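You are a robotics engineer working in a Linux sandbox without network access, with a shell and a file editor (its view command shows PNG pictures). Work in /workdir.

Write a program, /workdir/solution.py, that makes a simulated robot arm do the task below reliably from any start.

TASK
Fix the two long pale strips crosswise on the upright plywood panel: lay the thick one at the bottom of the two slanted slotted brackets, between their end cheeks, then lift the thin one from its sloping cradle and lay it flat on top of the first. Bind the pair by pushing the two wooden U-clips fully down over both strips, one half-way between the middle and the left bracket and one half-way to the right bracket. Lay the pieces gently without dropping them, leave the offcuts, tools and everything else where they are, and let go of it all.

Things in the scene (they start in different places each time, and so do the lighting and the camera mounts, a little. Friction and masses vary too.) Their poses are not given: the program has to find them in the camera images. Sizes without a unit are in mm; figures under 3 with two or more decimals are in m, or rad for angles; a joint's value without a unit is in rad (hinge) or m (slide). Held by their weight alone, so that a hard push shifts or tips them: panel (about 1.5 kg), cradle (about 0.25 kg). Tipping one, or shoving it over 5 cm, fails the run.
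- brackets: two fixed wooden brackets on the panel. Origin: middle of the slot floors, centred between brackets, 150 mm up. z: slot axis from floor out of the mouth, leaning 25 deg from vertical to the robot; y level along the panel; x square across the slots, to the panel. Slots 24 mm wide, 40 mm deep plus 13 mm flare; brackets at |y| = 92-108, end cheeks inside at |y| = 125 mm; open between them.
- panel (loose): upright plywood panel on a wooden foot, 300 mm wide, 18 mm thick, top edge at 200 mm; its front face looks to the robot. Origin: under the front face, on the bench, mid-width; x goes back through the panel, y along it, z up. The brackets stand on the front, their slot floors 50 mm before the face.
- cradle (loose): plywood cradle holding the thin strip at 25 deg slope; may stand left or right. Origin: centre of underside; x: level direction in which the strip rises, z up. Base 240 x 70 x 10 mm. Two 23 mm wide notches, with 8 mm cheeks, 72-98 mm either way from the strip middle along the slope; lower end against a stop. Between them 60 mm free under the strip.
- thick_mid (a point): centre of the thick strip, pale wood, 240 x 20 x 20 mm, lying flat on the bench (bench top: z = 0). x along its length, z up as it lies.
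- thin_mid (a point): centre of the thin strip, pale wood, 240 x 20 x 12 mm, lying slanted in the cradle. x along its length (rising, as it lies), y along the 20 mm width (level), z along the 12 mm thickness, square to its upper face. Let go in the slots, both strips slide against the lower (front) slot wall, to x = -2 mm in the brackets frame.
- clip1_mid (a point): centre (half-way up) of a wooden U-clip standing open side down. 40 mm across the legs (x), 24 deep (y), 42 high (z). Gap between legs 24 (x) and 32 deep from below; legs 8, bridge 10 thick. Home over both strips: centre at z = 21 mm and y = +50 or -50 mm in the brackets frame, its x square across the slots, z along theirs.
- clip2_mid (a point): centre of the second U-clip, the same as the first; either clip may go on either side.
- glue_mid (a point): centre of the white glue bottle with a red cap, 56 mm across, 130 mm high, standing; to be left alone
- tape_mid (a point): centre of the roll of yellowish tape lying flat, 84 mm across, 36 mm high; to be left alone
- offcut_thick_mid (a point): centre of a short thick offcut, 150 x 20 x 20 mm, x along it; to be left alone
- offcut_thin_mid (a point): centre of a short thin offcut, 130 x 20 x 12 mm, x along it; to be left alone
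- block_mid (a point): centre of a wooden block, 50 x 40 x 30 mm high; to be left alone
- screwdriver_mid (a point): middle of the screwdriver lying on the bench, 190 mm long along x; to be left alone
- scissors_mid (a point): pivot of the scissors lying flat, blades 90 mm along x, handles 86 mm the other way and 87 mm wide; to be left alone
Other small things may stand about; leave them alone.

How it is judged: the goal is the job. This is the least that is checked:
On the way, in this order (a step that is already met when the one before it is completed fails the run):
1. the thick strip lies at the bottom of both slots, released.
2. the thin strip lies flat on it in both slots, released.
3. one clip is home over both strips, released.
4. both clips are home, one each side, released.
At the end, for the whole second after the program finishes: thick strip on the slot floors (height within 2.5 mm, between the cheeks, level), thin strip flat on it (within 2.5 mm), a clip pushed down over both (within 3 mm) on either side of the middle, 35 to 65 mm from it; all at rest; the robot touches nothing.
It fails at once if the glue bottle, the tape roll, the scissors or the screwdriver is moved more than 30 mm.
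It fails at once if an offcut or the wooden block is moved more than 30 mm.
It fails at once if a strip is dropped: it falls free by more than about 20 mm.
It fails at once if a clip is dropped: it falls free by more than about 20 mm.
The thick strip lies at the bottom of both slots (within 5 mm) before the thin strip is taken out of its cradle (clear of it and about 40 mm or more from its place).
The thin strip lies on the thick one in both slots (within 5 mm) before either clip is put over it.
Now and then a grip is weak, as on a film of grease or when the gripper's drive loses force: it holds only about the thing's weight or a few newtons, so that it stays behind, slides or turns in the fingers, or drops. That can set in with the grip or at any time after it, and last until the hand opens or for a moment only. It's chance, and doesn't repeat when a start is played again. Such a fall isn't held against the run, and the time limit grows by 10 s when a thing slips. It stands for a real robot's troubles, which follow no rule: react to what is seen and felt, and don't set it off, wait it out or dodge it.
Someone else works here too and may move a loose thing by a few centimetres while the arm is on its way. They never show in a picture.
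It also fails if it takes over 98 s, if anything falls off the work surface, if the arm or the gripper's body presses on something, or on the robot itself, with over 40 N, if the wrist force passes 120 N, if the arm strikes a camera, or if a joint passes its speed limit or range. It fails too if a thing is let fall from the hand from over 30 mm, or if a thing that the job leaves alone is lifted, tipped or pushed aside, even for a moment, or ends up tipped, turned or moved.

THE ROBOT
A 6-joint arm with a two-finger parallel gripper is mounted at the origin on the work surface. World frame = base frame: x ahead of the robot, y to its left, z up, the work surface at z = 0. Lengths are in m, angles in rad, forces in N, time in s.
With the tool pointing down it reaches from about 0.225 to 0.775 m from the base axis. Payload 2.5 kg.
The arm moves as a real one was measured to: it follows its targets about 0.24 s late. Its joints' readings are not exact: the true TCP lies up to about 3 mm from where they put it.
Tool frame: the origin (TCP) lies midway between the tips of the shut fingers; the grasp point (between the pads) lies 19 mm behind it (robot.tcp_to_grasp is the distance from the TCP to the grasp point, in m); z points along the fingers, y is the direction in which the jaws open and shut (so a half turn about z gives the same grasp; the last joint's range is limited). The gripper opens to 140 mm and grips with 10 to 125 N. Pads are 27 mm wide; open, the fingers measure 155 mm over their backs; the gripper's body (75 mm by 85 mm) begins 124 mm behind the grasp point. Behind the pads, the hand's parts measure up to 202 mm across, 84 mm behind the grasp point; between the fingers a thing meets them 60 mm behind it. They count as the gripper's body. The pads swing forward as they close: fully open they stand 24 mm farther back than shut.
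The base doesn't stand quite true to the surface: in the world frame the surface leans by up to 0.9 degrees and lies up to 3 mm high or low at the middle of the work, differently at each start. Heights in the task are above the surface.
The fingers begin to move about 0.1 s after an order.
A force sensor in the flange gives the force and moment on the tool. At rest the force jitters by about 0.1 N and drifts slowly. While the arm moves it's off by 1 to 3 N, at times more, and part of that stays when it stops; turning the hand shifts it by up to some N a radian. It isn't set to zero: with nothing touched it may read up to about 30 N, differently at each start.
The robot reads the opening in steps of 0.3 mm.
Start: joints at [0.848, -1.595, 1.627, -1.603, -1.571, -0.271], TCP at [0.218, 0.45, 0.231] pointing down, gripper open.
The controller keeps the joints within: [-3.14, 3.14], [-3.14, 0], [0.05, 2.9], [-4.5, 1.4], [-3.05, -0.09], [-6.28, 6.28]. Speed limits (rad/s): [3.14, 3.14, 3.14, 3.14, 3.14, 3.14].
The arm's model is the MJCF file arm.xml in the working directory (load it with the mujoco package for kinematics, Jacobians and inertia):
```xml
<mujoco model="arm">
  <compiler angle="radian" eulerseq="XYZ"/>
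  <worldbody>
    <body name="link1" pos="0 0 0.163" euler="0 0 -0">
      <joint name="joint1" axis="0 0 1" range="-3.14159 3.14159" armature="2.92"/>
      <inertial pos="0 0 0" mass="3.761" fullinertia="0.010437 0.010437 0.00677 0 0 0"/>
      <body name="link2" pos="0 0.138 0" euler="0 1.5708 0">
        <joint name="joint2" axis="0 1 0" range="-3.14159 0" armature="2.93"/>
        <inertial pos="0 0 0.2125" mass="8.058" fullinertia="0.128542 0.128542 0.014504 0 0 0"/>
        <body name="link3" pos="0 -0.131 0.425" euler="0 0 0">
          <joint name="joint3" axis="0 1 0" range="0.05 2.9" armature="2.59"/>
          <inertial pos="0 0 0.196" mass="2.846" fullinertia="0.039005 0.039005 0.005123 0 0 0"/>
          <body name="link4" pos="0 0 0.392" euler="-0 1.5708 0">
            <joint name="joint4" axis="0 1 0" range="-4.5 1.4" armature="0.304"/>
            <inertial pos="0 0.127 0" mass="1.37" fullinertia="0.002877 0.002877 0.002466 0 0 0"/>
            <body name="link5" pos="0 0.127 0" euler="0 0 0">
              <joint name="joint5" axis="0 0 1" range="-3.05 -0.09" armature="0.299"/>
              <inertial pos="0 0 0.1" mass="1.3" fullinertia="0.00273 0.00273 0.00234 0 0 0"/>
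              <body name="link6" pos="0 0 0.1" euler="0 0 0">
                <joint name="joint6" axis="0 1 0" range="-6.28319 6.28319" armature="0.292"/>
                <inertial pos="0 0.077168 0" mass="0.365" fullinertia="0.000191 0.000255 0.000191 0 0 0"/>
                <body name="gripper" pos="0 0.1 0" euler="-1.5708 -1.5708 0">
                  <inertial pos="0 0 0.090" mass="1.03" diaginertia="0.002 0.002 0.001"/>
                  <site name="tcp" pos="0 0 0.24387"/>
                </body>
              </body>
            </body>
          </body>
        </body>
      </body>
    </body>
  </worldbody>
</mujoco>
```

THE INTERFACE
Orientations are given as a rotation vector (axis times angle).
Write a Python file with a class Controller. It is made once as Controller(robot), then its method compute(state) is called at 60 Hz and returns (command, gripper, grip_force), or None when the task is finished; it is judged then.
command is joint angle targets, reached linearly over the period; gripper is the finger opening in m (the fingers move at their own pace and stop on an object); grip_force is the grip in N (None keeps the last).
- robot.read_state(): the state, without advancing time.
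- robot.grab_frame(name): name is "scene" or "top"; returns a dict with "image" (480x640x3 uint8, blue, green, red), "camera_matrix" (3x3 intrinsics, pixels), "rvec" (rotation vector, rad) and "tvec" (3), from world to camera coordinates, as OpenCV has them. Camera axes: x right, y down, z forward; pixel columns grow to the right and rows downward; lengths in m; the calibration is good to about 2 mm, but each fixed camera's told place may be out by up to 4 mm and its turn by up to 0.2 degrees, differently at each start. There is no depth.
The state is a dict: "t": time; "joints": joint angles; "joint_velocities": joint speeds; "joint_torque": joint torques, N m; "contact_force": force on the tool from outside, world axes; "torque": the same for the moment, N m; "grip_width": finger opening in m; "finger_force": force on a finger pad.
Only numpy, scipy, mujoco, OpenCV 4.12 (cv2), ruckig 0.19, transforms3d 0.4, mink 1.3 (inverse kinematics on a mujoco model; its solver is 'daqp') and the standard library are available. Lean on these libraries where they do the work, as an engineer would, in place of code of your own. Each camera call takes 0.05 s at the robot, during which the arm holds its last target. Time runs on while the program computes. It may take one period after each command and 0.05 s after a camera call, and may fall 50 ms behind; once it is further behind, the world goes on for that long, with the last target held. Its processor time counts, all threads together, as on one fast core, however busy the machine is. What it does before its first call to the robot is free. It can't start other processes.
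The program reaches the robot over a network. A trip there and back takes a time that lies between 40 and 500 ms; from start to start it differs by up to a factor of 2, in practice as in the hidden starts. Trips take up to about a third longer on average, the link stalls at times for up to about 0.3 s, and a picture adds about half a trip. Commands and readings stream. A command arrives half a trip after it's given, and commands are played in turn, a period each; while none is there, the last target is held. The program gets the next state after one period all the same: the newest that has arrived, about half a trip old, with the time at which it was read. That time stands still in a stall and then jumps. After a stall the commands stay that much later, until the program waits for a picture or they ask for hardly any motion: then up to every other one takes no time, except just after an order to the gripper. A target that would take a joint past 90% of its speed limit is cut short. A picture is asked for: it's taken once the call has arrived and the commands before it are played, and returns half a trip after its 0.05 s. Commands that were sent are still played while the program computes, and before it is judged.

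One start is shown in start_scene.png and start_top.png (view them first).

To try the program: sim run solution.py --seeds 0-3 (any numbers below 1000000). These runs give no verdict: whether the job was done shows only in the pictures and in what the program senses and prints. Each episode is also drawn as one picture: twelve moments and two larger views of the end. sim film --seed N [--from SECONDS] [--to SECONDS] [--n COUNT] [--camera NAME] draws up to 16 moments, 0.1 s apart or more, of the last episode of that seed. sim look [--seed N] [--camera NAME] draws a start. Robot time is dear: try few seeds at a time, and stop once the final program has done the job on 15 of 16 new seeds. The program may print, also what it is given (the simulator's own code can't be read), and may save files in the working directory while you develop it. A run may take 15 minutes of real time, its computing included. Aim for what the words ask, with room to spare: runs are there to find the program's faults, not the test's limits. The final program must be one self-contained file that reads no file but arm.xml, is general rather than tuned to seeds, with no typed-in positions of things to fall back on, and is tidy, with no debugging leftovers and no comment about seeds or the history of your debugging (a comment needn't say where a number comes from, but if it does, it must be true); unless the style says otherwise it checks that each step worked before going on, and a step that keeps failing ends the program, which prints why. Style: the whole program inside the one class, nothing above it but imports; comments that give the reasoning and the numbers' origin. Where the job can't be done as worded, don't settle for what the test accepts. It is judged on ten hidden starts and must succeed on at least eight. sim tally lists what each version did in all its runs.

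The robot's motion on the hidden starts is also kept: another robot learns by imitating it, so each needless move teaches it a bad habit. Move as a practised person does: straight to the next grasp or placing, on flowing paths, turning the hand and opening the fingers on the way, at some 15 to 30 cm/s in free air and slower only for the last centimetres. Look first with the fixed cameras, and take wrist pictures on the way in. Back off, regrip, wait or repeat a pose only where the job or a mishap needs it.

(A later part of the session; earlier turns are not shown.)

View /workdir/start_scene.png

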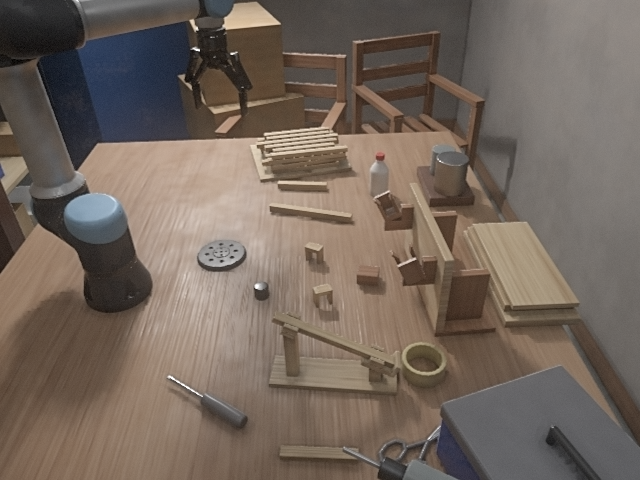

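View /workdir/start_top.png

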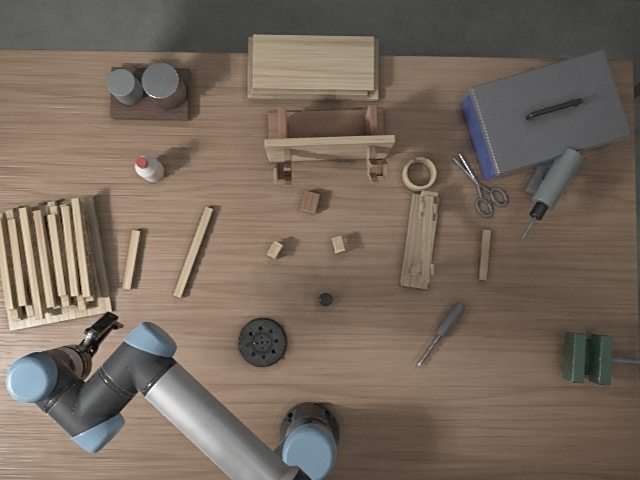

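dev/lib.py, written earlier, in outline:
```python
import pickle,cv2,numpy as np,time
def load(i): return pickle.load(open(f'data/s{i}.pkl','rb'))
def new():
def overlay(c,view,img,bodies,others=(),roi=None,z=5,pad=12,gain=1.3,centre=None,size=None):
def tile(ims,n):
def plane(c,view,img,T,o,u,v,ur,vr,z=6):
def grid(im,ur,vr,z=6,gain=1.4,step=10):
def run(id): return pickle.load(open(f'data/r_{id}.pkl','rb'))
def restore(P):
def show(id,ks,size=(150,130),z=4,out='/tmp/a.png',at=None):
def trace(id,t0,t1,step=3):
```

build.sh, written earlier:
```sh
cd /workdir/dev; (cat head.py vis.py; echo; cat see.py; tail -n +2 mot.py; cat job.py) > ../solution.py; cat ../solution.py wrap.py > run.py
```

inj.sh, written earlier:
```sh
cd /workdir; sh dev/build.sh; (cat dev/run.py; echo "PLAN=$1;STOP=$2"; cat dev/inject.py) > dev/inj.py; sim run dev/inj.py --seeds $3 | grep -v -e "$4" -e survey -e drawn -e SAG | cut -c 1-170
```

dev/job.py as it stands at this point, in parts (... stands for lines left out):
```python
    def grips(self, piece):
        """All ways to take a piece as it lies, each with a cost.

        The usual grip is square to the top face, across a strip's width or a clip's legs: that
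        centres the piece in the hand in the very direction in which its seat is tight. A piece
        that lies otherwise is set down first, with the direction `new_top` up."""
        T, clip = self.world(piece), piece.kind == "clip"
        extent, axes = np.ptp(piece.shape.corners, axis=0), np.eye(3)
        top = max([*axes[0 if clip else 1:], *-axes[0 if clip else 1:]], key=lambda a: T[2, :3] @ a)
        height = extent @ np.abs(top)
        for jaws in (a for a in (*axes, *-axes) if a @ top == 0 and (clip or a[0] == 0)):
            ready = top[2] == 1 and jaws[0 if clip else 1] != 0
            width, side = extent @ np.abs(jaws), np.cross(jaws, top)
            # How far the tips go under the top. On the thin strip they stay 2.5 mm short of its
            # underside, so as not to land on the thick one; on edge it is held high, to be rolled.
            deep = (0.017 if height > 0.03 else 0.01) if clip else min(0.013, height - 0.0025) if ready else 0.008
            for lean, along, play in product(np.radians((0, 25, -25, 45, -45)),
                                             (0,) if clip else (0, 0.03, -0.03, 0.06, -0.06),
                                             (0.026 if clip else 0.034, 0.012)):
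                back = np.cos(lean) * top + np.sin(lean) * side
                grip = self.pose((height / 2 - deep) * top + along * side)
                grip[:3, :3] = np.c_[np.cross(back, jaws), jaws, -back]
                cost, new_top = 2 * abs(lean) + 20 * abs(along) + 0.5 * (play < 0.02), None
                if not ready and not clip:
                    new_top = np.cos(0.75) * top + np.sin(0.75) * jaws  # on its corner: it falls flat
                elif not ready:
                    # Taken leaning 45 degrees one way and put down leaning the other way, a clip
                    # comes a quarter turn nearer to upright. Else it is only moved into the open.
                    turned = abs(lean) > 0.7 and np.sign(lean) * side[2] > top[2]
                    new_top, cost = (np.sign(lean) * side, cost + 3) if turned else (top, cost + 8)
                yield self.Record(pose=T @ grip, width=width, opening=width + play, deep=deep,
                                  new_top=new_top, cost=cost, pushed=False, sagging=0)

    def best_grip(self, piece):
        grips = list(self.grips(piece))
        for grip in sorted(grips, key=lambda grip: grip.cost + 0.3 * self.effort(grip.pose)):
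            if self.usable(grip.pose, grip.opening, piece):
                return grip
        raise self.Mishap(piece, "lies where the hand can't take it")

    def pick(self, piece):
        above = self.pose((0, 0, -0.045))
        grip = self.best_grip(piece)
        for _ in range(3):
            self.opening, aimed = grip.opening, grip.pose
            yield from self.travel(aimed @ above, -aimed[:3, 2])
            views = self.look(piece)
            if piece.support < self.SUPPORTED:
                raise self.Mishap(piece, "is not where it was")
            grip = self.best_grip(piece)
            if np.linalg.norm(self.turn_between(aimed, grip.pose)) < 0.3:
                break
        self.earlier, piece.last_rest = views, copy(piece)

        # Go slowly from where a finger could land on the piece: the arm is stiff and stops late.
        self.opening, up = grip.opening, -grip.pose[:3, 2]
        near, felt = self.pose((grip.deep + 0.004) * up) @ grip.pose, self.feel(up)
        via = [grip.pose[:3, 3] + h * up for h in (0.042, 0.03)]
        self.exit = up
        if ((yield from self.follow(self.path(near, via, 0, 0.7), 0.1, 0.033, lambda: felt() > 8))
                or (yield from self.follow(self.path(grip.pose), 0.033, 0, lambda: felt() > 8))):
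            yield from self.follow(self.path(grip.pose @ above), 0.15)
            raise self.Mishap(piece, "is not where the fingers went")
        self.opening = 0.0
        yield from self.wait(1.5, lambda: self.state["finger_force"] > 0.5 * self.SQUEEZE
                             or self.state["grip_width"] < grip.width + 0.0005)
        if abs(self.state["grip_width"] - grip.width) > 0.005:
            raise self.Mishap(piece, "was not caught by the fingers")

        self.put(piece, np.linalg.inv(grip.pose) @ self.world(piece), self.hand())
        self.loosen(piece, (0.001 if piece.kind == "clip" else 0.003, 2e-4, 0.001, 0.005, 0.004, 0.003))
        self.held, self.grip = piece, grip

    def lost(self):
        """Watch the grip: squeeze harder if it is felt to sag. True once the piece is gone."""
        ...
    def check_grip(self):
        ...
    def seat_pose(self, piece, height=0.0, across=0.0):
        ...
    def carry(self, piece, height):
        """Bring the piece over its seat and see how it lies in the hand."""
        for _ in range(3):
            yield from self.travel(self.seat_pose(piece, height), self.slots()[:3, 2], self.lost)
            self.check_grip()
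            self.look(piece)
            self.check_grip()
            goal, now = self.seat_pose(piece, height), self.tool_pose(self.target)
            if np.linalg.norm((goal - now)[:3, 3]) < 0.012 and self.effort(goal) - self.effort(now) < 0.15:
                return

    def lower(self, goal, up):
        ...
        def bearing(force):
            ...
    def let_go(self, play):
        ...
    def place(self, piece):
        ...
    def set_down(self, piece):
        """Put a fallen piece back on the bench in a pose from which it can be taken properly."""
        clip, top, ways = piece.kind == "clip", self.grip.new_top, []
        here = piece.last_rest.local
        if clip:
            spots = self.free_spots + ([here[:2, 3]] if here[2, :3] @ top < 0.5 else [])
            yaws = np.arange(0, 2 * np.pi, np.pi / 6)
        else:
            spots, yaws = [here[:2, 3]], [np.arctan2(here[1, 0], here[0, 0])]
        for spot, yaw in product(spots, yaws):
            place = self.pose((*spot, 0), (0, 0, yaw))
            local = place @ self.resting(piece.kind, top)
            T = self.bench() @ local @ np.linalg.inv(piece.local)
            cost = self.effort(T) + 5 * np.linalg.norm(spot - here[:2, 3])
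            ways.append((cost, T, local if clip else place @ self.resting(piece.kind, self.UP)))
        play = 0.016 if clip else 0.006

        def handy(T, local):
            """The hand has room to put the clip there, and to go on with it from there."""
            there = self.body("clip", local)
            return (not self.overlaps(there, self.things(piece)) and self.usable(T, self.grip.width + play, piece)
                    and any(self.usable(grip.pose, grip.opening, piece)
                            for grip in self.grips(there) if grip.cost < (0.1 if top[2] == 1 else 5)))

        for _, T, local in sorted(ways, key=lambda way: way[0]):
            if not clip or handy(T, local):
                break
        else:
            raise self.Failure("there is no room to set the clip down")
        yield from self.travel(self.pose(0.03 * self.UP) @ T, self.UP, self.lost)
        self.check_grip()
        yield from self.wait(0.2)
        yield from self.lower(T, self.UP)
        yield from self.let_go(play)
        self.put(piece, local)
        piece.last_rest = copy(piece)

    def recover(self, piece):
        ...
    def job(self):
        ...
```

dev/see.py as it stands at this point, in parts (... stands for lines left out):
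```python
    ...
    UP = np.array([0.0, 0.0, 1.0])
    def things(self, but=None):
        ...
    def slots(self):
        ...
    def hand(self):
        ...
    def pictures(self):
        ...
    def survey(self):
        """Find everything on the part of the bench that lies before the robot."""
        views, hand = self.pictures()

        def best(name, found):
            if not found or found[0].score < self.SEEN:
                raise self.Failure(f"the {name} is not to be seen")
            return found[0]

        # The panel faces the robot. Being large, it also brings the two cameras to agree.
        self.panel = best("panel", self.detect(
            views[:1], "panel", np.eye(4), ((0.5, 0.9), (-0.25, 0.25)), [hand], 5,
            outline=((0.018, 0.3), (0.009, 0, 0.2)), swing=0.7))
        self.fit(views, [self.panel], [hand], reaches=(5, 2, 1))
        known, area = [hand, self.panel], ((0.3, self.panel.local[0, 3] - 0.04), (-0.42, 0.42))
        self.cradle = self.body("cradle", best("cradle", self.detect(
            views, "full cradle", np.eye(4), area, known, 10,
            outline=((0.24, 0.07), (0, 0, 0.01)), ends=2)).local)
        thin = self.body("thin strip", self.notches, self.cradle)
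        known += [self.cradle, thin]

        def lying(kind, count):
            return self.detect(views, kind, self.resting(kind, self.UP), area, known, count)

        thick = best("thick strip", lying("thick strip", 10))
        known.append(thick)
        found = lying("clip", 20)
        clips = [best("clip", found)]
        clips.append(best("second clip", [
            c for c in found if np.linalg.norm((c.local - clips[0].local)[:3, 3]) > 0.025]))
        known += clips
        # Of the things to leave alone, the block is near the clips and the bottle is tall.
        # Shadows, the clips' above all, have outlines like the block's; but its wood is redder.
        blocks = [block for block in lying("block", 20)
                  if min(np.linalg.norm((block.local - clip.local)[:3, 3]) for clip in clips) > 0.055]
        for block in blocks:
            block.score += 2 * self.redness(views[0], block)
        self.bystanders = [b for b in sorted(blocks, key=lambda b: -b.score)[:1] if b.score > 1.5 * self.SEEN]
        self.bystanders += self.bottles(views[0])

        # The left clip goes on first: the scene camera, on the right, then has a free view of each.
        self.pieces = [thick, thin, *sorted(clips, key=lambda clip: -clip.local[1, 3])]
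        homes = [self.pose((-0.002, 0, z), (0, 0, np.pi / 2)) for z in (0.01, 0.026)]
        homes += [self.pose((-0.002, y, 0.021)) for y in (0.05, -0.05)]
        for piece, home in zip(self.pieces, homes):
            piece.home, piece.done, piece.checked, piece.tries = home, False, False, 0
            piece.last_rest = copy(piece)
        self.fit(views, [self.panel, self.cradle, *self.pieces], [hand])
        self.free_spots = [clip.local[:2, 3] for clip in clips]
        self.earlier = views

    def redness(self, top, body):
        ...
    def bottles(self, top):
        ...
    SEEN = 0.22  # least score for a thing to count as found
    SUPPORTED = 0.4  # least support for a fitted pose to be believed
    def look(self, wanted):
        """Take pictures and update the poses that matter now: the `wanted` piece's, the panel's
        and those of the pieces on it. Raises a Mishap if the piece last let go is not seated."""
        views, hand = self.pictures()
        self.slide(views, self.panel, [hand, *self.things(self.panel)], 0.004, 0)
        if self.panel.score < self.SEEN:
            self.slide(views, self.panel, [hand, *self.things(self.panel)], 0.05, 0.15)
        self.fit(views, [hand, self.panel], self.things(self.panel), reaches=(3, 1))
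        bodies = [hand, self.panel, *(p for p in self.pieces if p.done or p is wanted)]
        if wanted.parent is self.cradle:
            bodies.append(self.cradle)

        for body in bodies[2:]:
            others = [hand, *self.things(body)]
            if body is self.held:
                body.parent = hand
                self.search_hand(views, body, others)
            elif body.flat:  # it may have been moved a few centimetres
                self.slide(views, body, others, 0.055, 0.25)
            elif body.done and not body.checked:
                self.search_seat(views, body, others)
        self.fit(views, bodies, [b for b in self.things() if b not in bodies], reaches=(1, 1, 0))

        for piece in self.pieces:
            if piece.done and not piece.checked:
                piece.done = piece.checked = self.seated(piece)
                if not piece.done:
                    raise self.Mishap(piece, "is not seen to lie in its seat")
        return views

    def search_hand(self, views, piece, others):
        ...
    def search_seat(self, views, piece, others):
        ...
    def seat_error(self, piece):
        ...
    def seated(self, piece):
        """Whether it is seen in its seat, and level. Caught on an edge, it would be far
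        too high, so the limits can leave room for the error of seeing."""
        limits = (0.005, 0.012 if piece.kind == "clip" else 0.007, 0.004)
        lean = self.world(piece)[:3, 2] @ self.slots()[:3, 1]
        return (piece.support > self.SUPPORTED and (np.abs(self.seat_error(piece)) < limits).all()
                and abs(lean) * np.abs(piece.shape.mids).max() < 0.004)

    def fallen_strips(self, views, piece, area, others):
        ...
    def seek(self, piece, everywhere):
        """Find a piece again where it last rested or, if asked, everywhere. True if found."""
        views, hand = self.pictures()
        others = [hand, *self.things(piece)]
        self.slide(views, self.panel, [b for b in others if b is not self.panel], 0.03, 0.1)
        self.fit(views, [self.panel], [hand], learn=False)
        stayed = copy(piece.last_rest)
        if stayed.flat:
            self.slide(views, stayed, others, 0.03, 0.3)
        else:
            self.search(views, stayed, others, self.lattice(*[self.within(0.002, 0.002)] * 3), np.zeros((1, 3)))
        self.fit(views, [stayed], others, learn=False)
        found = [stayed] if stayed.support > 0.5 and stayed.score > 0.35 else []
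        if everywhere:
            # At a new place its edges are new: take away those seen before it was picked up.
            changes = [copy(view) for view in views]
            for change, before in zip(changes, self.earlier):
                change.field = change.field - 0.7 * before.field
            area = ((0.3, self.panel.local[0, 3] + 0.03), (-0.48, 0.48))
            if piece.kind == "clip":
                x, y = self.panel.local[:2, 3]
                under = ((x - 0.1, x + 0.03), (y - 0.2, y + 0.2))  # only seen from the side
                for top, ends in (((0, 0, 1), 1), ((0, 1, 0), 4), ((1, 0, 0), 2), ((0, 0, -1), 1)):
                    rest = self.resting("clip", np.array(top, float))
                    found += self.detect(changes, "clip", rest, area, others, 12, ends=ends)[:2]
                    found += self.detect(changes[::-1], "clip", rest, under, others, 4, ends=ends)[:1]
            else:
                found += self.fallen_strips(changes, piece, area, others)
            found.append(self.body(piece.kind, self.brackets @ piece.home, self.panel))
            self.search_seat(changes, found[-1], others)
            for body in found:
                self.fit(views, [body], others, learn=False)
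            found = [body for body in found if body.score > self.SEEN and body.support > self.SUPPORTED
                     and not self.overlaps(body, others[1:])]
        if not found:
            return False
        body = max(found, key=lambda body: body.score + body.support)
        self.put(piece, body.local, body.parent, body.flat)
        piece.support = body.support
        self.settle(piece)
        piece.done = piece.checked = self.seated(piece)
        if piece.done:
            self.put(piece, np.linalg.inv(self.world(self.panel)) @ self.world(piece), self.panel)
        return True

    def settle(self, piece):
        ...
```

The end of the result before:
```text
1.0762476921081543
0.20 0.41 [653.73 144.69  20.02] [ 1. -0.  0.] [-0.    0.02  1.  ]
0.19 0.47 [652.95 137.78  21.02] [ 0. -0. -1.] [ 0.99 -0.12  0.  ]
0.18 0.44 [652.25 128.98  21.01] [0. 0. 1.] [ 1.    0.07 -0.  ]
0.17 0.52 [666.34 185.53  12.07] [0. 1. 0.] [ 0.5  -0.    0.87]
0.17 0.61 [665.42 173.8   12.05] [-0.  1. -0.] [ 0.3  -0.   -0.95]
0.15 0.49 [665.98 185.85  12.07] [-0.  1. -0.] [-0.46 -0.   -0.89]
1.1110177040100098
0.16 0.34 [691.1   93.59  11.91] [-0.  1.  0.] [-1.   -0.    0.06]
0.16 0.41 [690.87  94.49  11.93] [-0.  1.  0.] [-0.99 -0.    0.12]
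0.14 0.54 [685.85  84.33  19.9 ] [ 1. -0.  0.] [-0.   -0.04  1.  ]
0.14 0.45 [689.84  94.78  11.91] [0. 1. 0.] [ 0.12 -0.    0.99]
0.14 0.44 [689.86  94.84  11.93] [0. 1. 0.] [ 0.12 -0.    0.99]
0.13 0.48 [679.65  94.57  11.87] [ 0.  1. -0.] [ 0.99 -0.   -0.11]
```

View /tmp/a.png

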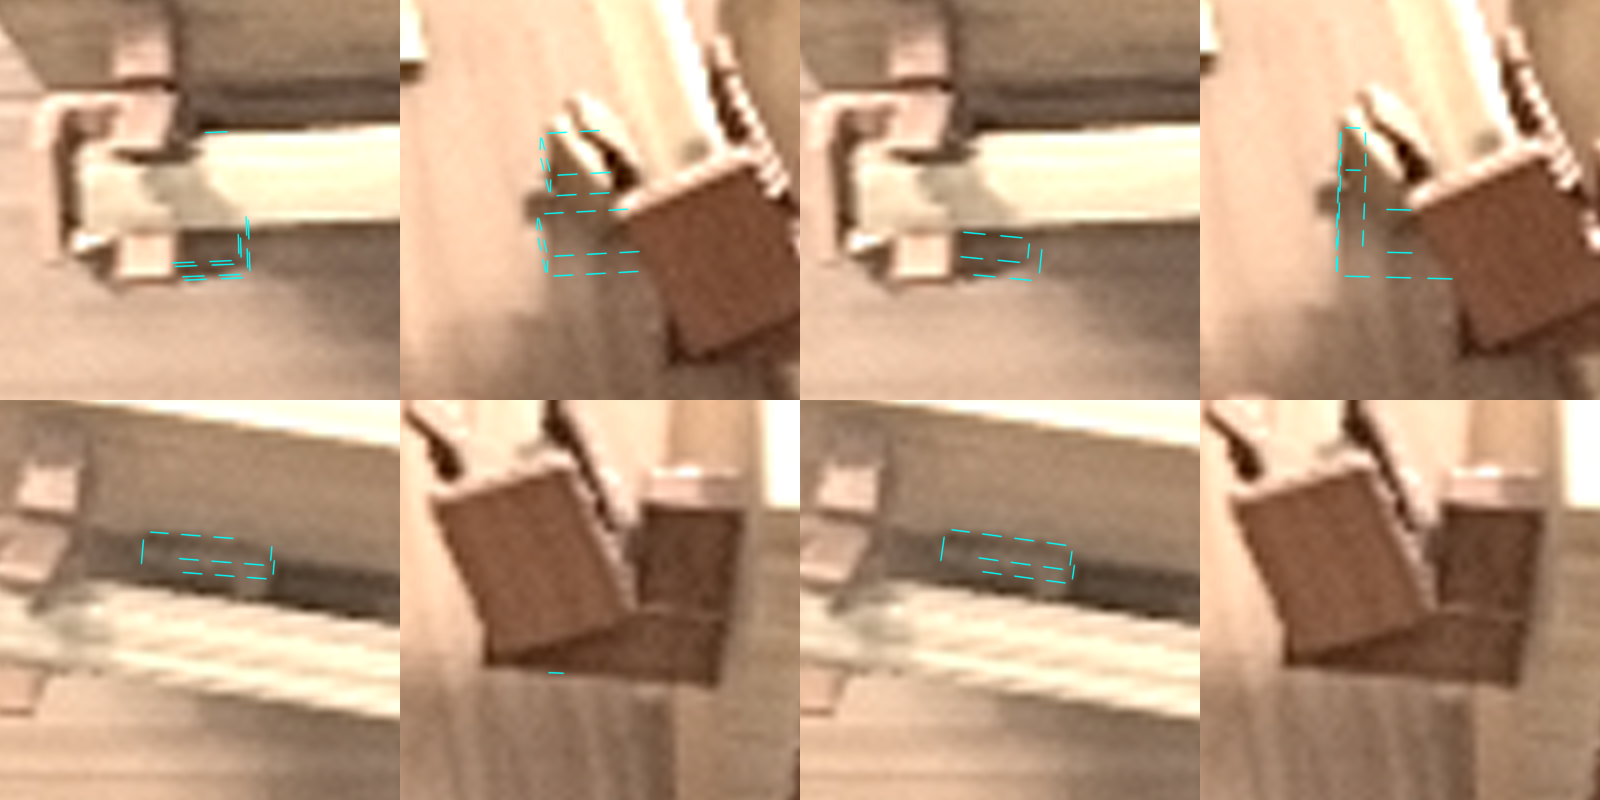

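```bash
cd /workdir/dev; python - <<'E'
s=open('job.py').read()
s=s.replace('''            there = self.body("clip", local)
            return (not self.overlaps(there, self.things(piece)) and self.usable(T, self.grip.width + play, piece)
''','''            there = self.body("clip", local)
            points = self.apply(self.world(there), there.shape.mids)
            return (self.distances(points, self.solids(self.things(piece))).min() > 0.01
                    and self.usable(T, self.grip.width + play, piece)
''')
s=s.replace('''        yield from self.wait(0.2)
        yield from self.lower(T, self.UP)
''','''        yield from self.wait(0.2)  # for the force reading to settle
        if not (yield from self.lower(T, self.UP)):
            raise self.Failure(f"something is in the way where the {piece.kind} is to be set down")
''')
open('job.py','w').write(s)
E
sh inj.sh "{0:(.7,2.3),1:(.6,2.5)}" 2 20-25 "zzz"
```

```text
seed 20: ran (32.37 s, 4.04 s of it while the program computed)
  peaks (forces smoothed over 0.04 s; joint_speed as a share of its limit): {'wrist_N': 16.51, 'joint_speed': 0.36}; upsets: ['thick_strip was moved 26 mm at 2.7 s']
  printed:
    log 525959
    4.0 #1 pick thick cpu0.09 pan 0.48/0.68 0.51/0.65 d [-19.8  18.5   1.1] [ 0.  -0.  -0.2]
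    6.9 INJECTED 1.0
    The thick strip slipped out of the fingers.
    7.4 RECOVER from carry thick
    8.0 #2 seek thick False False cpu0.09 0.65 [437.8 300.1   7.5] up [ 0. -0.  1.] flat True done False
    10.0 #3 seek thick True True cpu1.76 0.72 [471.9 196.5   9.1] up [0. 0. 1.] flat True done False
    14.0 #4 pick thick cpu0.09 pan 0.48/0.69 0.56/0.72 d [ 0.5  0.8 -0. ] [-0.  -0.  -0.4]
    17.8 #5 carry thick cpu0.06 pan 0.42/0.70 0.42/0.63 d [-0.1  0.1 -0.9] [ 0.  -0.1 -0.1]
    19.7    lower True gap 0.7 My 0.00..0.08 Fz 2.3 1.0
    22.6 #6 pick thin cpu0.16 pan 0.45/0.67 0.00/0.62 d [ 2.6  3.2 -0.9] [-0.1 -0.  -0. ] | thick 0.77 [ 0.3  0.1 -0.1]
    27.2 #7 carry thin cpu0.07 pan 0.41/0.70 0.43/0.65 d [ 2.1  0.1 -1.6] [ 0.  -0.6 -0. ] | thick 0.62 [ 0.6 -0.1 -0.2]
    27.2 INJECTED 2.3
    28.6    lower True gap 2.6 My -0.29..0.05 Fz 1.8 3.2
    30.9 #8 pick clip cpu0.08 pan 0.42/0.70 0.47/0.72 d [1.8 3.1 0.3] [0.  0.  0.5] | thick 0.68 [-0.  -0.3  0.1] | thin 0.76 [ 0.4 -0.6 -0.1]
seed 21: ran (38.17 s, 8.18 s of it while the program computed)
  peaks (forces smoothed over 0.04 s; joint_speed as a share of its limit): {'wrist_N': 15.2, 'joint_speed': 0.34}
  printed:
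    log 581075
    5.4 #1 pick thick cpu0.09 pan 0.46/0.66 0.57/0.72 d [-0.3 -1.2 -0.5] [-0.   0.  -0.1]
    8.5 INJECTED 1.3
    The thick strip slipped out of the fingers.
    9.1 RECOVER from carry thick
    9.7 #2 seek thick False False cpu0.10 0.72 [ 490.2 -280.9   12. ] up [-0. -0.  1.] flat True done False
    12.0 #3 seek thick True True cpu1.75 0.74 [ 619.2 -108.7   10.5] up [-0.  0.  1.] flat True done False
    16.5 #4 pick thick cpu0.08 pan 0.50/0.68 0.61/0.70 d [-0.7 -2.1 -0.1] [ 0.  -0.  -0.1]
    18.0 grip cost 0.9 None [ 0.1  0.4 -0.9]
    20.7 #5 carry thick cpu0.07 pan 0.44/0.67 0.54/0.68 d [-0.2 -0.1 -1.6] [ 0.  0. -0.]
    22.6    lower True gap 1.8 My -0.02..0.01 Fz 2.0 5.5
    25.4 #6 pick thin cpu0.19 pan 0.40/0.65 0.00/0.71 d [-1.1 -3.3  1.1] [-0.2 -0.1  0.1] | thick 0.73 [ 0.2 -0.  -0.1]
    28.9 INJECTED 1.8
    The thin strip slipped out of the fingers.
    29.2 RECOVER from carry thin
    29.8 #7 seek thin False False cpu0.08 0.71 [476.4 309.2 101. ] up [ 0.4 -0.   0.9] flat False done False
    32.0 #8 seek thin True False cpu1.78 0.71 [476.4 309.2 101. ] up [ 0.4 -0.   0.9] flat False done False
    34.8 #9 seek thin True True cpu1.67 0.68 [647.3  16.5 174.5] up [-0.  -0.4  0.9] flat False done True
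seed 22: ran (49.49 s, 19.01 s of it while the program computed)
  peaks (forces smoothed over 0.04 s; joint_speed as a share of its limit): {'wrist_N': 33.97, 'joint_speed': 0.61}
  printed:
    log 589322
    5.6 #1 pick thick cpu0.09 pan 0.44/0.64 0.56/0.65 d [ 2.8 -0.3 -0.4] [-0. -0. -0.]
    9.0 INJECTED 1.5
    The thick strip slipped out of the fingers.
    9.5 RECOVER from carry thick
    10.2 #2 seek thick False False cpu0.10 0.65 [ 442.7 -286.     8.9] up [ 0. -0.  1.] flat True done False
    12.4 #3 seek thick True True cpu1.69 0.78 [575.6 -57.   35.5] up [-0.1  0.1  1. ] flat False done False
    16.5 #4 pick thick cpu0.05 pan 0.43/0.63 0.56/0.71 d [ 0.2 -0.2  0.1] [ 0.1  0.1 -0.2]
    20.0 #5 carry thick cpu0.06 pan 0.36/0.63 0.42/0.47 d [ 1.7 -0.  -1.4] [-0.   0.2 -0.1]
    21.6    lower True gap 7.0 My -0.44..0.12 Fz 0.7 5.5
    24.6 #6 pick thin cpu0.19 pan 0.43/0.63 0.00/0.71 d [ 4.5 -1.   0.8] [ 0.  -0.2 -0.1] | thick 0.75 [ 0.2 -0.8 -0.2]
    27.7 INJECTED 1.3
    The thin strip slipped out of the fingers.
    28.2 RECOVER from carry thin
    28.8 #7 seek thin False False cpu0.08 0.71 [469.5 310.9  98.2] up [0.4 0.  0.9] flat False done False
    31.0 #8 seek thin True True cpu1.82 0.86 [548.3  62.    4.5] up [-0. -0.  1.] flat True done False
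    The thin strip lies where the hand can't take it.
    31.0 RECOVER from pick thin
    34.2 #9 seek thin True True cpu1.74 0.86 [548.3  62.    4.5] up [-0. -0.  1.] flat True done False
    The thin strip lies where the hand can't take it.
    34.2 RECOVER from pick thin
    37.0 #10 seek thin True True cpu1.93 0.86 [548.3  62.    4.5] up [-0. -0.  1.] flat True done False
    The thin strip lies where the hand can't take it.
    37.0 RECOVER from pick thin
    40.1 #11 seek thin True True cpu1.79 0.86 [548.3  62.    4.5] up [-0. -0.  1.] flat True done False
    The thin strip lies where the hand can't take it.
    40.1 RECOVER from pick thin
    43.0 #12 seek thin True True cpu1.76 0.86 [548.3  62.    4.5] up [-0. -0.  1.] flat True done False
    The thin strip lies where the hand can't take it.
    43.0 RECOVER from pick thin
    46.1 #13 seek thin True True cpu1.80 0.86 [548.3  62.    4.5] up [-0. -0.  1.] flat True done False
    Giving up: the thin strip is still not in place after six tries.
seed 23: ran (50.59 s, 19.39 s of it while the program computed)
  peaks (forces smoothed over 0.04 s; joint_speed as a share of its limit): {'wrist_N': 10.19, 'joint_speed': 0.35}; upsets: ['thick_strip was moved 27 mm at 2.6 s']
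  printed:
    log 589316
    4.0 #1 pick thick cpu0.10 pan 0.47/0.67 0.61/0.71 d [22.6 18.1  1.5] [ 0.   0.  -0.2]
    7.5 INJECTED 1.6
    The thick strip slipped out of the fingers.
    8.0 RECOVER from carry thick
    8.8 #2 seek thick False False cpu0.11 0.71 [495.5 323.5   9.2] up [ 0. -0.  1.] flat True done False
    11.2 #3 seek thick True True cpu1.75 0.76 [643.5  75.2  12.8] up [0. 0. 1.] flat True done False
    15.9 #4 pick thick cpu0.09 pan 0.42/0.66 0.62/0.70 d [-0.  -2.   0.9] [ 0.  -0.  -0.3]
    17.6 grip cost 2.1 None [ 0.1 -0.4 -0.9]
    20.2 #5 carry thick cpu0.07 pan 0.45/0.70 0.49/0.71 d [ 0.5  0.  -1.1] [ 0.  -0.  -0.1]
    22.0    lower True gap 2.0 My -0.03..0.03 Fz 2.4 4.7
    25.1 #6 pick thin cpu0.19 pan 0.30/0.67 0.00/0.55 d [ 2.6 -0.3  0.2] [ 0.1  0.1 -0.2] | thick 0.76 [ 0.4 -0.6 -0.1]
    28.8 INJECTED 1.9
    The thin strip slipped out of the fingers.
    29.2 RECOVER from carry thin
    29.8 #7 seek thin False False cpu0.08 0.55 [ 479.1 -291.   105.6] up [0.4 0.  0.9] flat False done False
    32.1 #8 seek thin True True cpu1.75 0.70 [677.5 -46.   11.4] up [-0. -0.  1.] flat True done False
    The thin strip lies where the hand can't take it.
    32.1 RECOVER from pick thin
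    35.3 #9 seek thin True True cpu1.74 0.68 [677.2 -46.   13.3] up [ 0. -0.  1.] flat False done False
    The thin strip lies where the hand can't take it.
    35.3 RECOVER from pick thin
    38.2 #10 seek thin True True cpu1.87 0.69 [677.2 -45.9  13.6] up [ 0. -0.  1.] flat False done False
    The thin strip lies where the hand can't take it.
    38.2 RECOVER from pick thin
    41.2 #11 seek thin True True cpu1.80 0.68 [677.2 -45.9  13.6] up [ 0. -0.  1.] flat False done False
    The thin strip lies where the hand can't take it.
    41.2 RECOVER from pick thin
    44.2 #12 seek thin True True cpu1.79 0.78 [677.7 -46.   15.5] up [ 0.  -0.2  1. ] flat False done False
    The thin strip lies where the hand can't take it.
    44.2 RECOVER from pick thin
    47.1 #13 seek thin True True cpu1.81 0.70 [677.5 -46.   11.4] up [-0. -0.  1.] flat True done False
    Giving up: the thin strip is still not in place after six tries.
seed 24: ran (50.88 s, 10.47 s of it while the program computed)
  peaks (forces smoothed over 0.04 s; joint_speed as a share of its limit): {'wrist_N': 15.38, 'joint_speed': 0.52}; upsets: ['thick_strip was moved 35 mm at 2.6 s']
  printed:
    log 451796
    3.9 #1 pick thick cpu0.09 pan 0.46/0.68 0.70/0.70 d [-27.3 -13.9   0.4] [0. 0. 0.]
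    7.2 INJECTED 1.3
    The thick strip slipped out of the fingers.
    7.7 RECOVER from carry thick
    8.4 #2 seek thick False False cpu0.10 0.70 [436.8 282.1  12.1] up [0. 0. 1.] flat True done False
    10.7 #3 seek thick True True cpu1.89 0.77 [515.2  99.4  11.1] up [ 0. -0.  1.] flat True done False
    14.9 #4 pick thick cpu0.10 pan 0.45/0.68 0.70/0.72 d [-0.1 -0.6 -0.2] [-0.  -0.  -0.1]
    The thick strip slipped out of the fingers.
    17.3 RECOVER from carry thick
    18.0 #5 seek thick False True cpu0.10 0.70 [513.5  99.1  10.9] up [ 0. -0.  1.] flat True done False
    19.3 #6 pick thick cpu0.09 pan 0.46/0.68 0.75/0.71 d [ 0.1  0.2 -0.2] [ 0.   0.  -0.1]
    23.1 #7 carry thick cpu0.08 pan 0.40/0.69 0.45/0.68 d [-1.4  0.2 -3.5] [ 0.  -1.2  0.1]
    24.9    lower True gap 3.0 My -0.07..0.04 Fz 1.4 4.2
    27.8 #8 pick thin cpu0.22 pan 0.44/0.66 0.00/0.57 d [ 4.7 -2.4  1.1] [ 0. -0.  0.] | thick 0.75 [ 0.1 -0.5 -0.3]
    31.6 INJECTED 2.0
    32.2 #9 carry thin cpu0.07 pan 0.42/0.69 0.13/0.34 d [ 0.  -0.   0.2] [ 0.  0. -0.] | thick 0.57 [ 0.3 -0.9 -0.2]
    The thin strip slipped out of the fingers.
    32.2 RECOVER from carry thin
    32.9 #10 seek thin False False cpu0.09 0.34 [ 481.3 -278.6   97.5] up [ 0.4 -0.   0.9] flat False done False
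    35.2 #11 seek thin True True cpu1.90 0.44 [606.5  -9.  192.3] up [-0.1 -0.4  0.9] flat False done False
    39.4 #12 pick thin cpu0.07 pan 0.44/0.68 0.13/0.45 d [-0.7  1.6  0.4] [0.  0.1 0.3] | thick 0.57 [ 0.2 -0.6 -0.1] | thin 0.45 [-5.6  2.4 22.7]
    The thin strip slipped out of the fingers.
    41.0 RECOVER from carry thin
    41.7 #13 seek thin False False cpu0.09 0.45 [605.9  -7.3 192.6] up [-0.1 -0.4  0.9] flat False done False
    44.0 #14 seek thin True False cpu1.91 0.45 [605.9  -7.4 192.6] up [-0.1 -0.4  0.9] flat False done False
    46.9 #15 seek thin True False cpu1.93 0.45 [606.   -7.4 192.6] up [-0.1 -0.4  0.9] flat False done False
    Giving up: the thin strip can't be found.
seed 25: ran (43.52 s, 6.56 s of it while the program computed)
  peaks (forces smoothed over 0.04 s; joint_speed as a share of its limit): {'wrist_N': 20.44, 'joint_speed': 0.39}
  printed:
    log 091398
    4.0 #1 pick thick cpu0.09 pan 0.45/0.66 0.73/0.71 d [2.3 3.3 2.1] [ 0.   0.  -0.2]
    7.1 INJECTED 1.3
    The thick strip slipped out of the fingers.
    7.7 RECOVER from carry thick
    8.5 #2 seek thick False False cpu0.10 0.71 [466.1 309.4   8.5] up [-0. -0.  1.] flat True done False
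    10.6 #3 seek thick True True cpu1.80 0.73 [514.4 129.7   8.7] up [ 0. -0.  1.] flat True done False
    14.9 #4 pick thick cpu0.09 pan 0.44/0.66 0.62/0.71 d [ 1.2  0.1 -0.3] [ 0.  -0.  -0.2]
    16.5 grip cost 0.6 None [-0. -0. -1.]
    18.6 #5 carry thick cpu0.08 pan 0.36/0.66 0.45/0.68 d [-2.2  0.  -1.6] [ 0.  -4.4  0.1]
    20.1    lower True gap 6.7 My 0.00..0.10 Fz 1.2 1.9
    23.3 #6 pick thin cpu0.17 pan 0.42/0.65 0.00/0.74 d [2.8 1.8 0.5] [ 0.  -0.2 -0. ] | thick 0.76 [0.2 0.  1.9]
    26.1 INJECTED 1.0
    The thin strip slipped out of the fingers.
    26.6 RECOVER from carry thin
    27.3 #7 seek thin False False cpu0.09 0.74 [ 450.4 -286.7  101. ] up [0.4 0.  0.9] flat False done False
    29.4 #8 seek thin True True cpu1.88 0.82 [ 483.  -150.5    5.8] up [-0.  0.  1.] flat True done False
    33.6 #9 pick thin cpu0.10 pan 0.41/0.67 0.62/0.75 d [ 0.6 -0.2 -0.2] [-0.   0.  -0.1] | thick 0.70 [ 0.4 -0.2  1.7]
    35.2 grip cost 0.6 None [-0. -0. -1.]
    37.5 #10 carry thin cpu0.09 pan 0.38/0.66 0.58/0.62 d [ 0.3 -0.  -0.5] [-0.  0.  0.] | thick 0.69 [ 0.3 -0.9  1.9]
    39.4    lower True gap 0.3 My 0.00..0.16 Fz 0.0 -2.0
    42.0 #11 pick clip cpu0.10 pan 0.42/0.66 0.43/0.66 d [3.8 1.8 0. ] [ 0.  -0.  -0.6] | thick 0.80 [ 0.3 -0.5  2.5] | thin 0.64 [1.3 0.3 0.9]
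6 run
```

```bash
cd /workdir/dev; python -c "
from lib import *
ims=[]
for id,k in(('581075',8),('589322',8),('589316',8),('451796',11),('451796',14),('091398',3)):
    P=run(id)['pics'][k];c,B,V=restore(P)
    ims+=[overlay(c,v,P['frames'][n]['image'],B[2:4],B,z=3,gain=1.3,centre=np.array([.6,.02,.08]),size=(170,150)) for v,n in zip(V,('top','scene'))]
cv2.imwrite('/tmp/a.png',tile(ims,4))"
```

View /tmp/a.png

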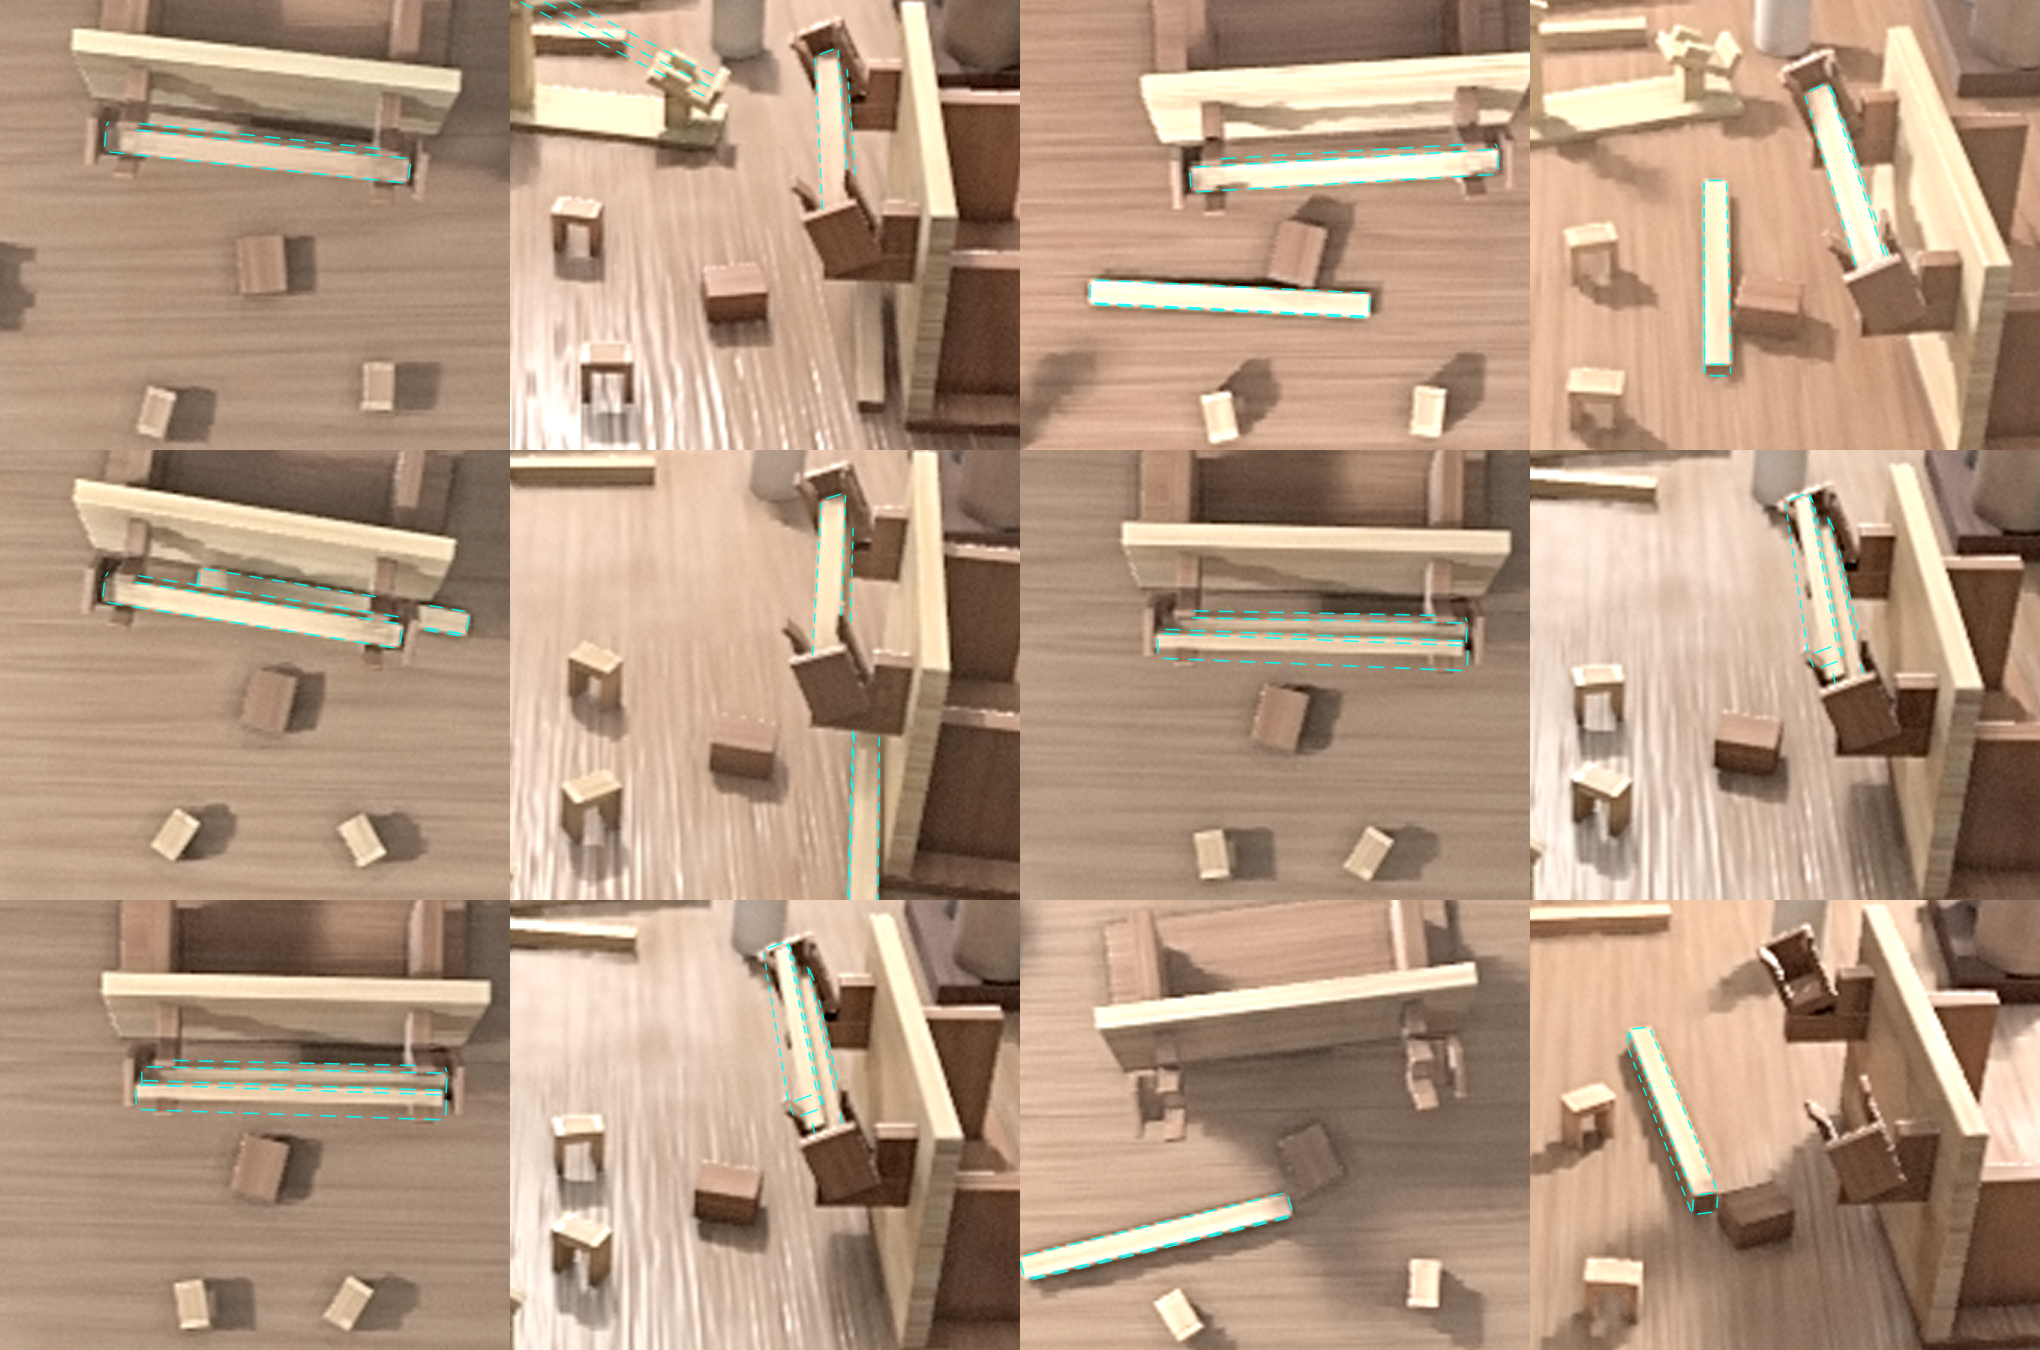

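```bash
cd /workdir/dev; python - <<'E'
s=open('see.py').read()
s=s.replace('''            found.append(self.body(piece.kind, self.brackets @ piece.home, self.panel))
            self.search_seat(changes, found[-1], others)
''','''            seats = [piece.home]
            if piece.kind == "thin strip":  # it also fits the slots on edge
                seats.append(self.pose((-0.004, 0, 0.004)) @ piece.home @ self.pose(turn=(np.pi / 2, 0, 0)))
            for seat in seats:
                found.append(self.body(piece.kind, self.brackets @ seat, self.panel))
                self.search_seat(changes, found[-1], others)
''')
s=s.replace('''        piece.done = piece.checked = self.seated(piece)
        if piece.done:
            self.put''','''        # The thick strip's edges can pass for the thin one on top of it: only a grip can tell.
        piece.done = piece.checked = piece.kind != "thin strip" and self.seated(piece)
        if piece.done:
            self.put''')
s=s.replace('''        lean = self.world(piece)[:3, 2] @ self.slots()[:3, 1]
''','''        _, lean, upright = self.world(piece)[:3, 2] @ self.slots()[:3, :3]
''').replace("and abs(lean) * np.abs","and upright > 0.95 and abs(lean) * np.abs")
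s=s.replace('''        views, hand = self.pictures()
        self.slide(views, self.panel, [hand, *self.things(self.panel)], 0.004, 0)''','''        views, hand = self.pictures()
        if self.held is not None:
            self.check_grip()
        self.slide(views, self.panel, [hand, *self.things(self.panel)], 0.004, 0)''')
s=s.replace("        self.free_spots = [clip.local[:2, 3] for clip in clips]\n","        self.start_places = [piece.local for piece in self.pieces]\n")
open('see.py','w').write(s)

s=open('job.py').read()
a=s.index("            # How far the tips go under");b=s.index("                if not ready and not clip:")
s=s[:a]+'''            if clip:
                deep = 0.022 if ready else 0.017 if height > 0.03 else 0.01  # of the tips under the top
            else:
                # The tips stay 2.5 mm short of the thin strip's underside, so as not to land on
                # the thick one. On edge it is held high, to be rolled over.
                deep = min(0.013, height - 0.0025) if ready else 0.008
            # Leaning, shifting along a strip and opening less get round things nearby. A hand
            # rolled a little about a strip clears the brackets above, and the pads then right it.
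            for lean, (along, roll), play in product(
                    np.radians((0, 25, -25, 45, -45)),
                    [(0, 0)] if clip else product((0, 0.03, -0.03, 0.06, -0.06), (0, 0.2, -0.2)),
                    (0.026 if clip else 0.034, 0.012)):
                back = np.cos(lean) * top + np.sin(lean) * side
                grip = self.pose((height / 2 - deep + 0.018 * abs(roll)) * top + along * side)
                grip[:3, :3] = np.c_[np.cross(back, jaws), jaws, -back]
                cost, new_top = 2 * abs(lean) + 20 * abs(along) + 6 * abs(roll) + 0.5 * (play < 0.02), None
'''+s[b:]
s=s.replace('''yield self.Record(pose=T @ grip, width=width, opening=width + play, deep=deep,
                                  new_top=new_top, cost=cost, pushed=False, sagging=0)''','''yield self.Record(pose=T @ grip @ self.pose(turn=(roll, 0, 0)), in_hand=np.linalg.inv(grip),
                                  width=width, opening=width + play, deep=deep, new_top=new_top,
                                  cost=cost, pushed=False, sagging=0)''')
s=s.replace("self.put(piece, np.linalg.inv(grip.pose) @ self.world(piece), self.hand())","self.put(piece, grip.in_hand, self.hand())")
s=s.replace('''raise self.Mishap(piece, "lies where the hand can't take it")''','''raise self.Failure(f"the {piece.kind} lies where the hand can't take it")''')
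a=s.index("        if clip:\n            spots");b=s.index("            place = self.pose((*spot")
s=s[:a]+'''        if clip:  # in the open, where the clips stood; or, to be turned over, where it lies
            places = self.start_places[2:] + ([here] if here[2, :3] @ top < 0.5 else [])
            turns = np.arange(0, 2 * np.pi, np.pi / 6)
        else:  # where the thick strip lay
            places, turns = self.start_places[:1], (0, np.pi)
        for start, turn in product(places, turns):
            spot, yaw = start[:2, 3], np.arctan2(start[1, 0], start[0, 0]) + turn
'''+s[b:]
s=s.replace("if not clip or handy(T, local):","if handy(T, local):").replace('"""The hand has room to put the clip there,','"""The hand has room to put the piece there,').replace('there = self.body("clip", local)','there = self.body(piece.kind, local)')
s=s.replace("(0.1 if top[2] == 1 else 5)","(0.1 if local[2, 2] > 0.9 else 5)").replace('"there is no room to set the clip down"','f"there is no room to set the {piece.kind} down"')
s=s.replace("            self.look(piece)\n            self.check_grip()\n","            self.look(piece)\n")
open('job.py','w').write(s)
E
sh build.sh; cat > t10.py <<'E'
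from lib import *
from copy import copy
def full(id,k,idx,ek):
    R=run(id);P=R['pics'][k];c,B,V=restore(P);c.panel,c.cradle=B[:2];c.pieces=B[2:6];c.bystanders=B[6:]
    homes=[c.pose((-0.002,0,z),(0,0,np.pi/2)) for z in(.01,.026)]+[c.pose((-.002,y,.021)) for y in(.05,-.05)]
    S=R['pics'][0]['things'];c.start_places=[np.linalg.inv(c.bench())@W for _,W in S[2:6]]
    for p,h in zip(c.pieces,homes): p.home=h
    p=c.pieces[idx];p.last_rest=c.body(p.kind,c.notches,c.cradle)
    c.earlier=restore(R['pics'][ek])[2];c.pictures=lambda:(V,c.hand());c.target=np.array(P['state']['joints'])
    fit=c.fit
    def spy(v,b,*a,**k):
        fit(v,b,*a,**k)
        if b[0].kind==p.kind and b[0].score>.17: print('    %.2f %.2f'%(b[0].score,b[0].support),c.world(b[0])[:3,3]*1000,c.world(b[0])[2,:3],c.overlaps(b[0],c.things(p)))
    c.fit=spy
    print(id,c.seek(p,True),c.world(p)[:3,3]*1000,c.world(p)[2,:3])
    t=time.time()
    try: g=c.best_grip(p);print('  grip',g.cost,g.new_top,g.pose[:3,2])
    except c.Failure as e: print('  ',e)
    print('  %.1f s'%(time.time()-t))
for a in(('581075',8,1,6),('589322',8,1,6),('589316',8,1,6),('451796',11,1,8)): full(*a)
E
OMP_NUM_THREADS=1 python t10.py
```

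```text
    0.19 0.62 [648.56  23.44 160.17] [-0.36 -0.15  0.92] True
    0.25 0.47 [686.24  46.1   23.7 ] [0.71 0.56 0.43] True
    0.23 0.59 [649.14  15.31 148.61] [-0.3  -0.    0.95] True
    0.19 0.44 [644.55   6.21 172.53] [-0.15  0.98 -0.15] True
    0.18 0.15 [652.51 111.91 127.72] [-0.29 -0.    0.96] True
    0.22 0.54 [647.58   2.07 155.46] [-0.33 -0.28  0.9 ] True
    0.18 0.31 [637.89 -25.4  189.62] [-0.1   0.99 -0.01] False
    0.22 0.64 [654.3   41.38 137.99] [-0.26 -0.14  0.95] True
    0.19 0.34 [673.48  60.41  11.47] [0.72 0.64 0.27] True
    0.32 0.68 [647.56  19.15 174.31] [-0.04 -0.42  0.91] True
581075 False [476.4  309.2  101.04] [ 0.43 -0.    0.9 ]
  grip 0.0 None [-0.41  0.12 -0.9 ]
  0.0 s
    0.85 0.86 [548.32  61.98   4.22] [-0. -0.  1.] False
    0.35 0.47 [545.7   58.42  36.19] [ 0.12  0.95 -0.29] False
    0.61 0.78 [547.43  47.48   4.4 ] [ 0.09 -0.    1.  ] True
    0.21 0.43 [541.37  23.34  47.32] [0.09 1.   0.  ] False
    0.50 0.64 [552.33 128.1    5.28] [-0.03 -0.    1.  ] False
    0.41 0.50 [554.71 170.53   2.13] [-0.24 -0.01  0.97] True
    0.27 0.43 [556.12 182.3   -0.63] [-0.48  0.8  -0.35] True
    0.20 0.45 [446.69 244.43 102.67] [-0.78  0.16  0.6 ] False
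    0.29 0.44 [525.68 365.25 155.4 ] [-0.37 -0.01  0.93] False
    0.19 0.24 [561.97 289.1  125.01] [-0.8  -0.14  0.59] False
    0.18 0.27 [563.53 283.01 128.7 ] [-0.76  0.55  0.35] False
    0.19 0.32 [524.56 436.6   59.97] [ 0.06 -0.    1.  ] True
589322 True [548.32  61.98   4.46] [-0. -0.  1.]
  grip 1.2000000000000002 None [ 0.2  -0.01 -0.98]
  0.1 s
    0.20 0.39 [ 449.37 -409.17   78.33] [ 0.67 -0.18  0.72] True
    0.17 0.29 [ 455.08 -375.28  187.62] [-0.6   0.78  0.19] False
    0.27 0.34 [ 457.8  -408.63   77.  ] [ 0.61 -0.07  0.79] True
    0.20 0.29 [ 446.31 -386.76  176.42] [0.72 0.63 0.3 ] False
    0.19 0.23 [ 414.13 -377.39  205.93] [ 0.46 -0.04  0.89] False
    0.18 0.20 [ 358.85 -393.22  182.59] [0.01 1.   0.01] False
    0.21 0.37 [ 438.97 -389.3   158.18] [ 0.74 -0.28  0.61] False
    0.77 0.70 [677.51 -45.99  11.57] [ 0.01 -0.01  1.  ] False
    0.30 0.40 [661.14 -68.3   89.56] [ 0.66  0.75 -0.04] False
    0.25 0.34 [ 492.98 -409.28   61.19] [ 0.3  -0.3   0.91] False
    0.17 0.24 [ 500.68 -366.01  210.67] [-0.3   0.95  0.02] False
    0.21 0.26 [ 488.4  -301.06   89.08] [-0.42 -0.02  0.91] True
    0.18 0.25 [ 341.78 -328.64  104.97] [ 0.74 -0.27  0.62] False
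    0.26 0.72 [640.43  24.89 178.61] [-0.   -0.44  0.9 ] False
589316 True [677.51 -45.99  11.42] [-0.01 -0.01  1.  ]
   the thin strip lies where the hand can't take it
  1.2 s
    0.22 0.42 [ 456.41 -424.2   108.02] [ 0.72 -0.27  0.64] False
    0.23 0.39 [ 418.81 -431.64   78.61] [-0.73 -0.18  0.66] True
    0.25 0.25 [ 491.94 -400.22  195.48] [0.04 0.01 1.  ] False
    0.26 0.30 [ 490.2  -409.52  168.85] [-0.09  1.   -0.01] False
    0.30 0.82 [636.74  35.45  52.71] [0.69 0.16 0.71] True
    0.55 0.66 [634.49  25.39  42.73] [ 0.6   0.78 -0.17] True
    0.27 0.43 [620.17  -9.34 114.24] [-0.55  0.44  0.71] True
    0.54 0.54 [617.24   4.86 152.11] [-0.02  1.    0.01] True
    0.25 0.26 [ 492.06 -401.94  196.44] [ 0.03 -0.28  0.96] False
    0.23 0.24 [ 492.79 -401.82  199.74] [ 0.1   0.95 -0.3 ] False
    0.28 0.44 [606.49  -8.92 192.32] [-0.07 -0.43  0.9 ] False
    0.60 0.82 [616.04  -7.93 176.77] [0.01 0.9  0.43] False
451796 True [616.04  -7.93 176.77] [0.01 0.9  0.43]
  grip 0.0 [ 0.    0.73 -0.68] [ 0.43  0.01 -0.9 ]
  0.0 s
```

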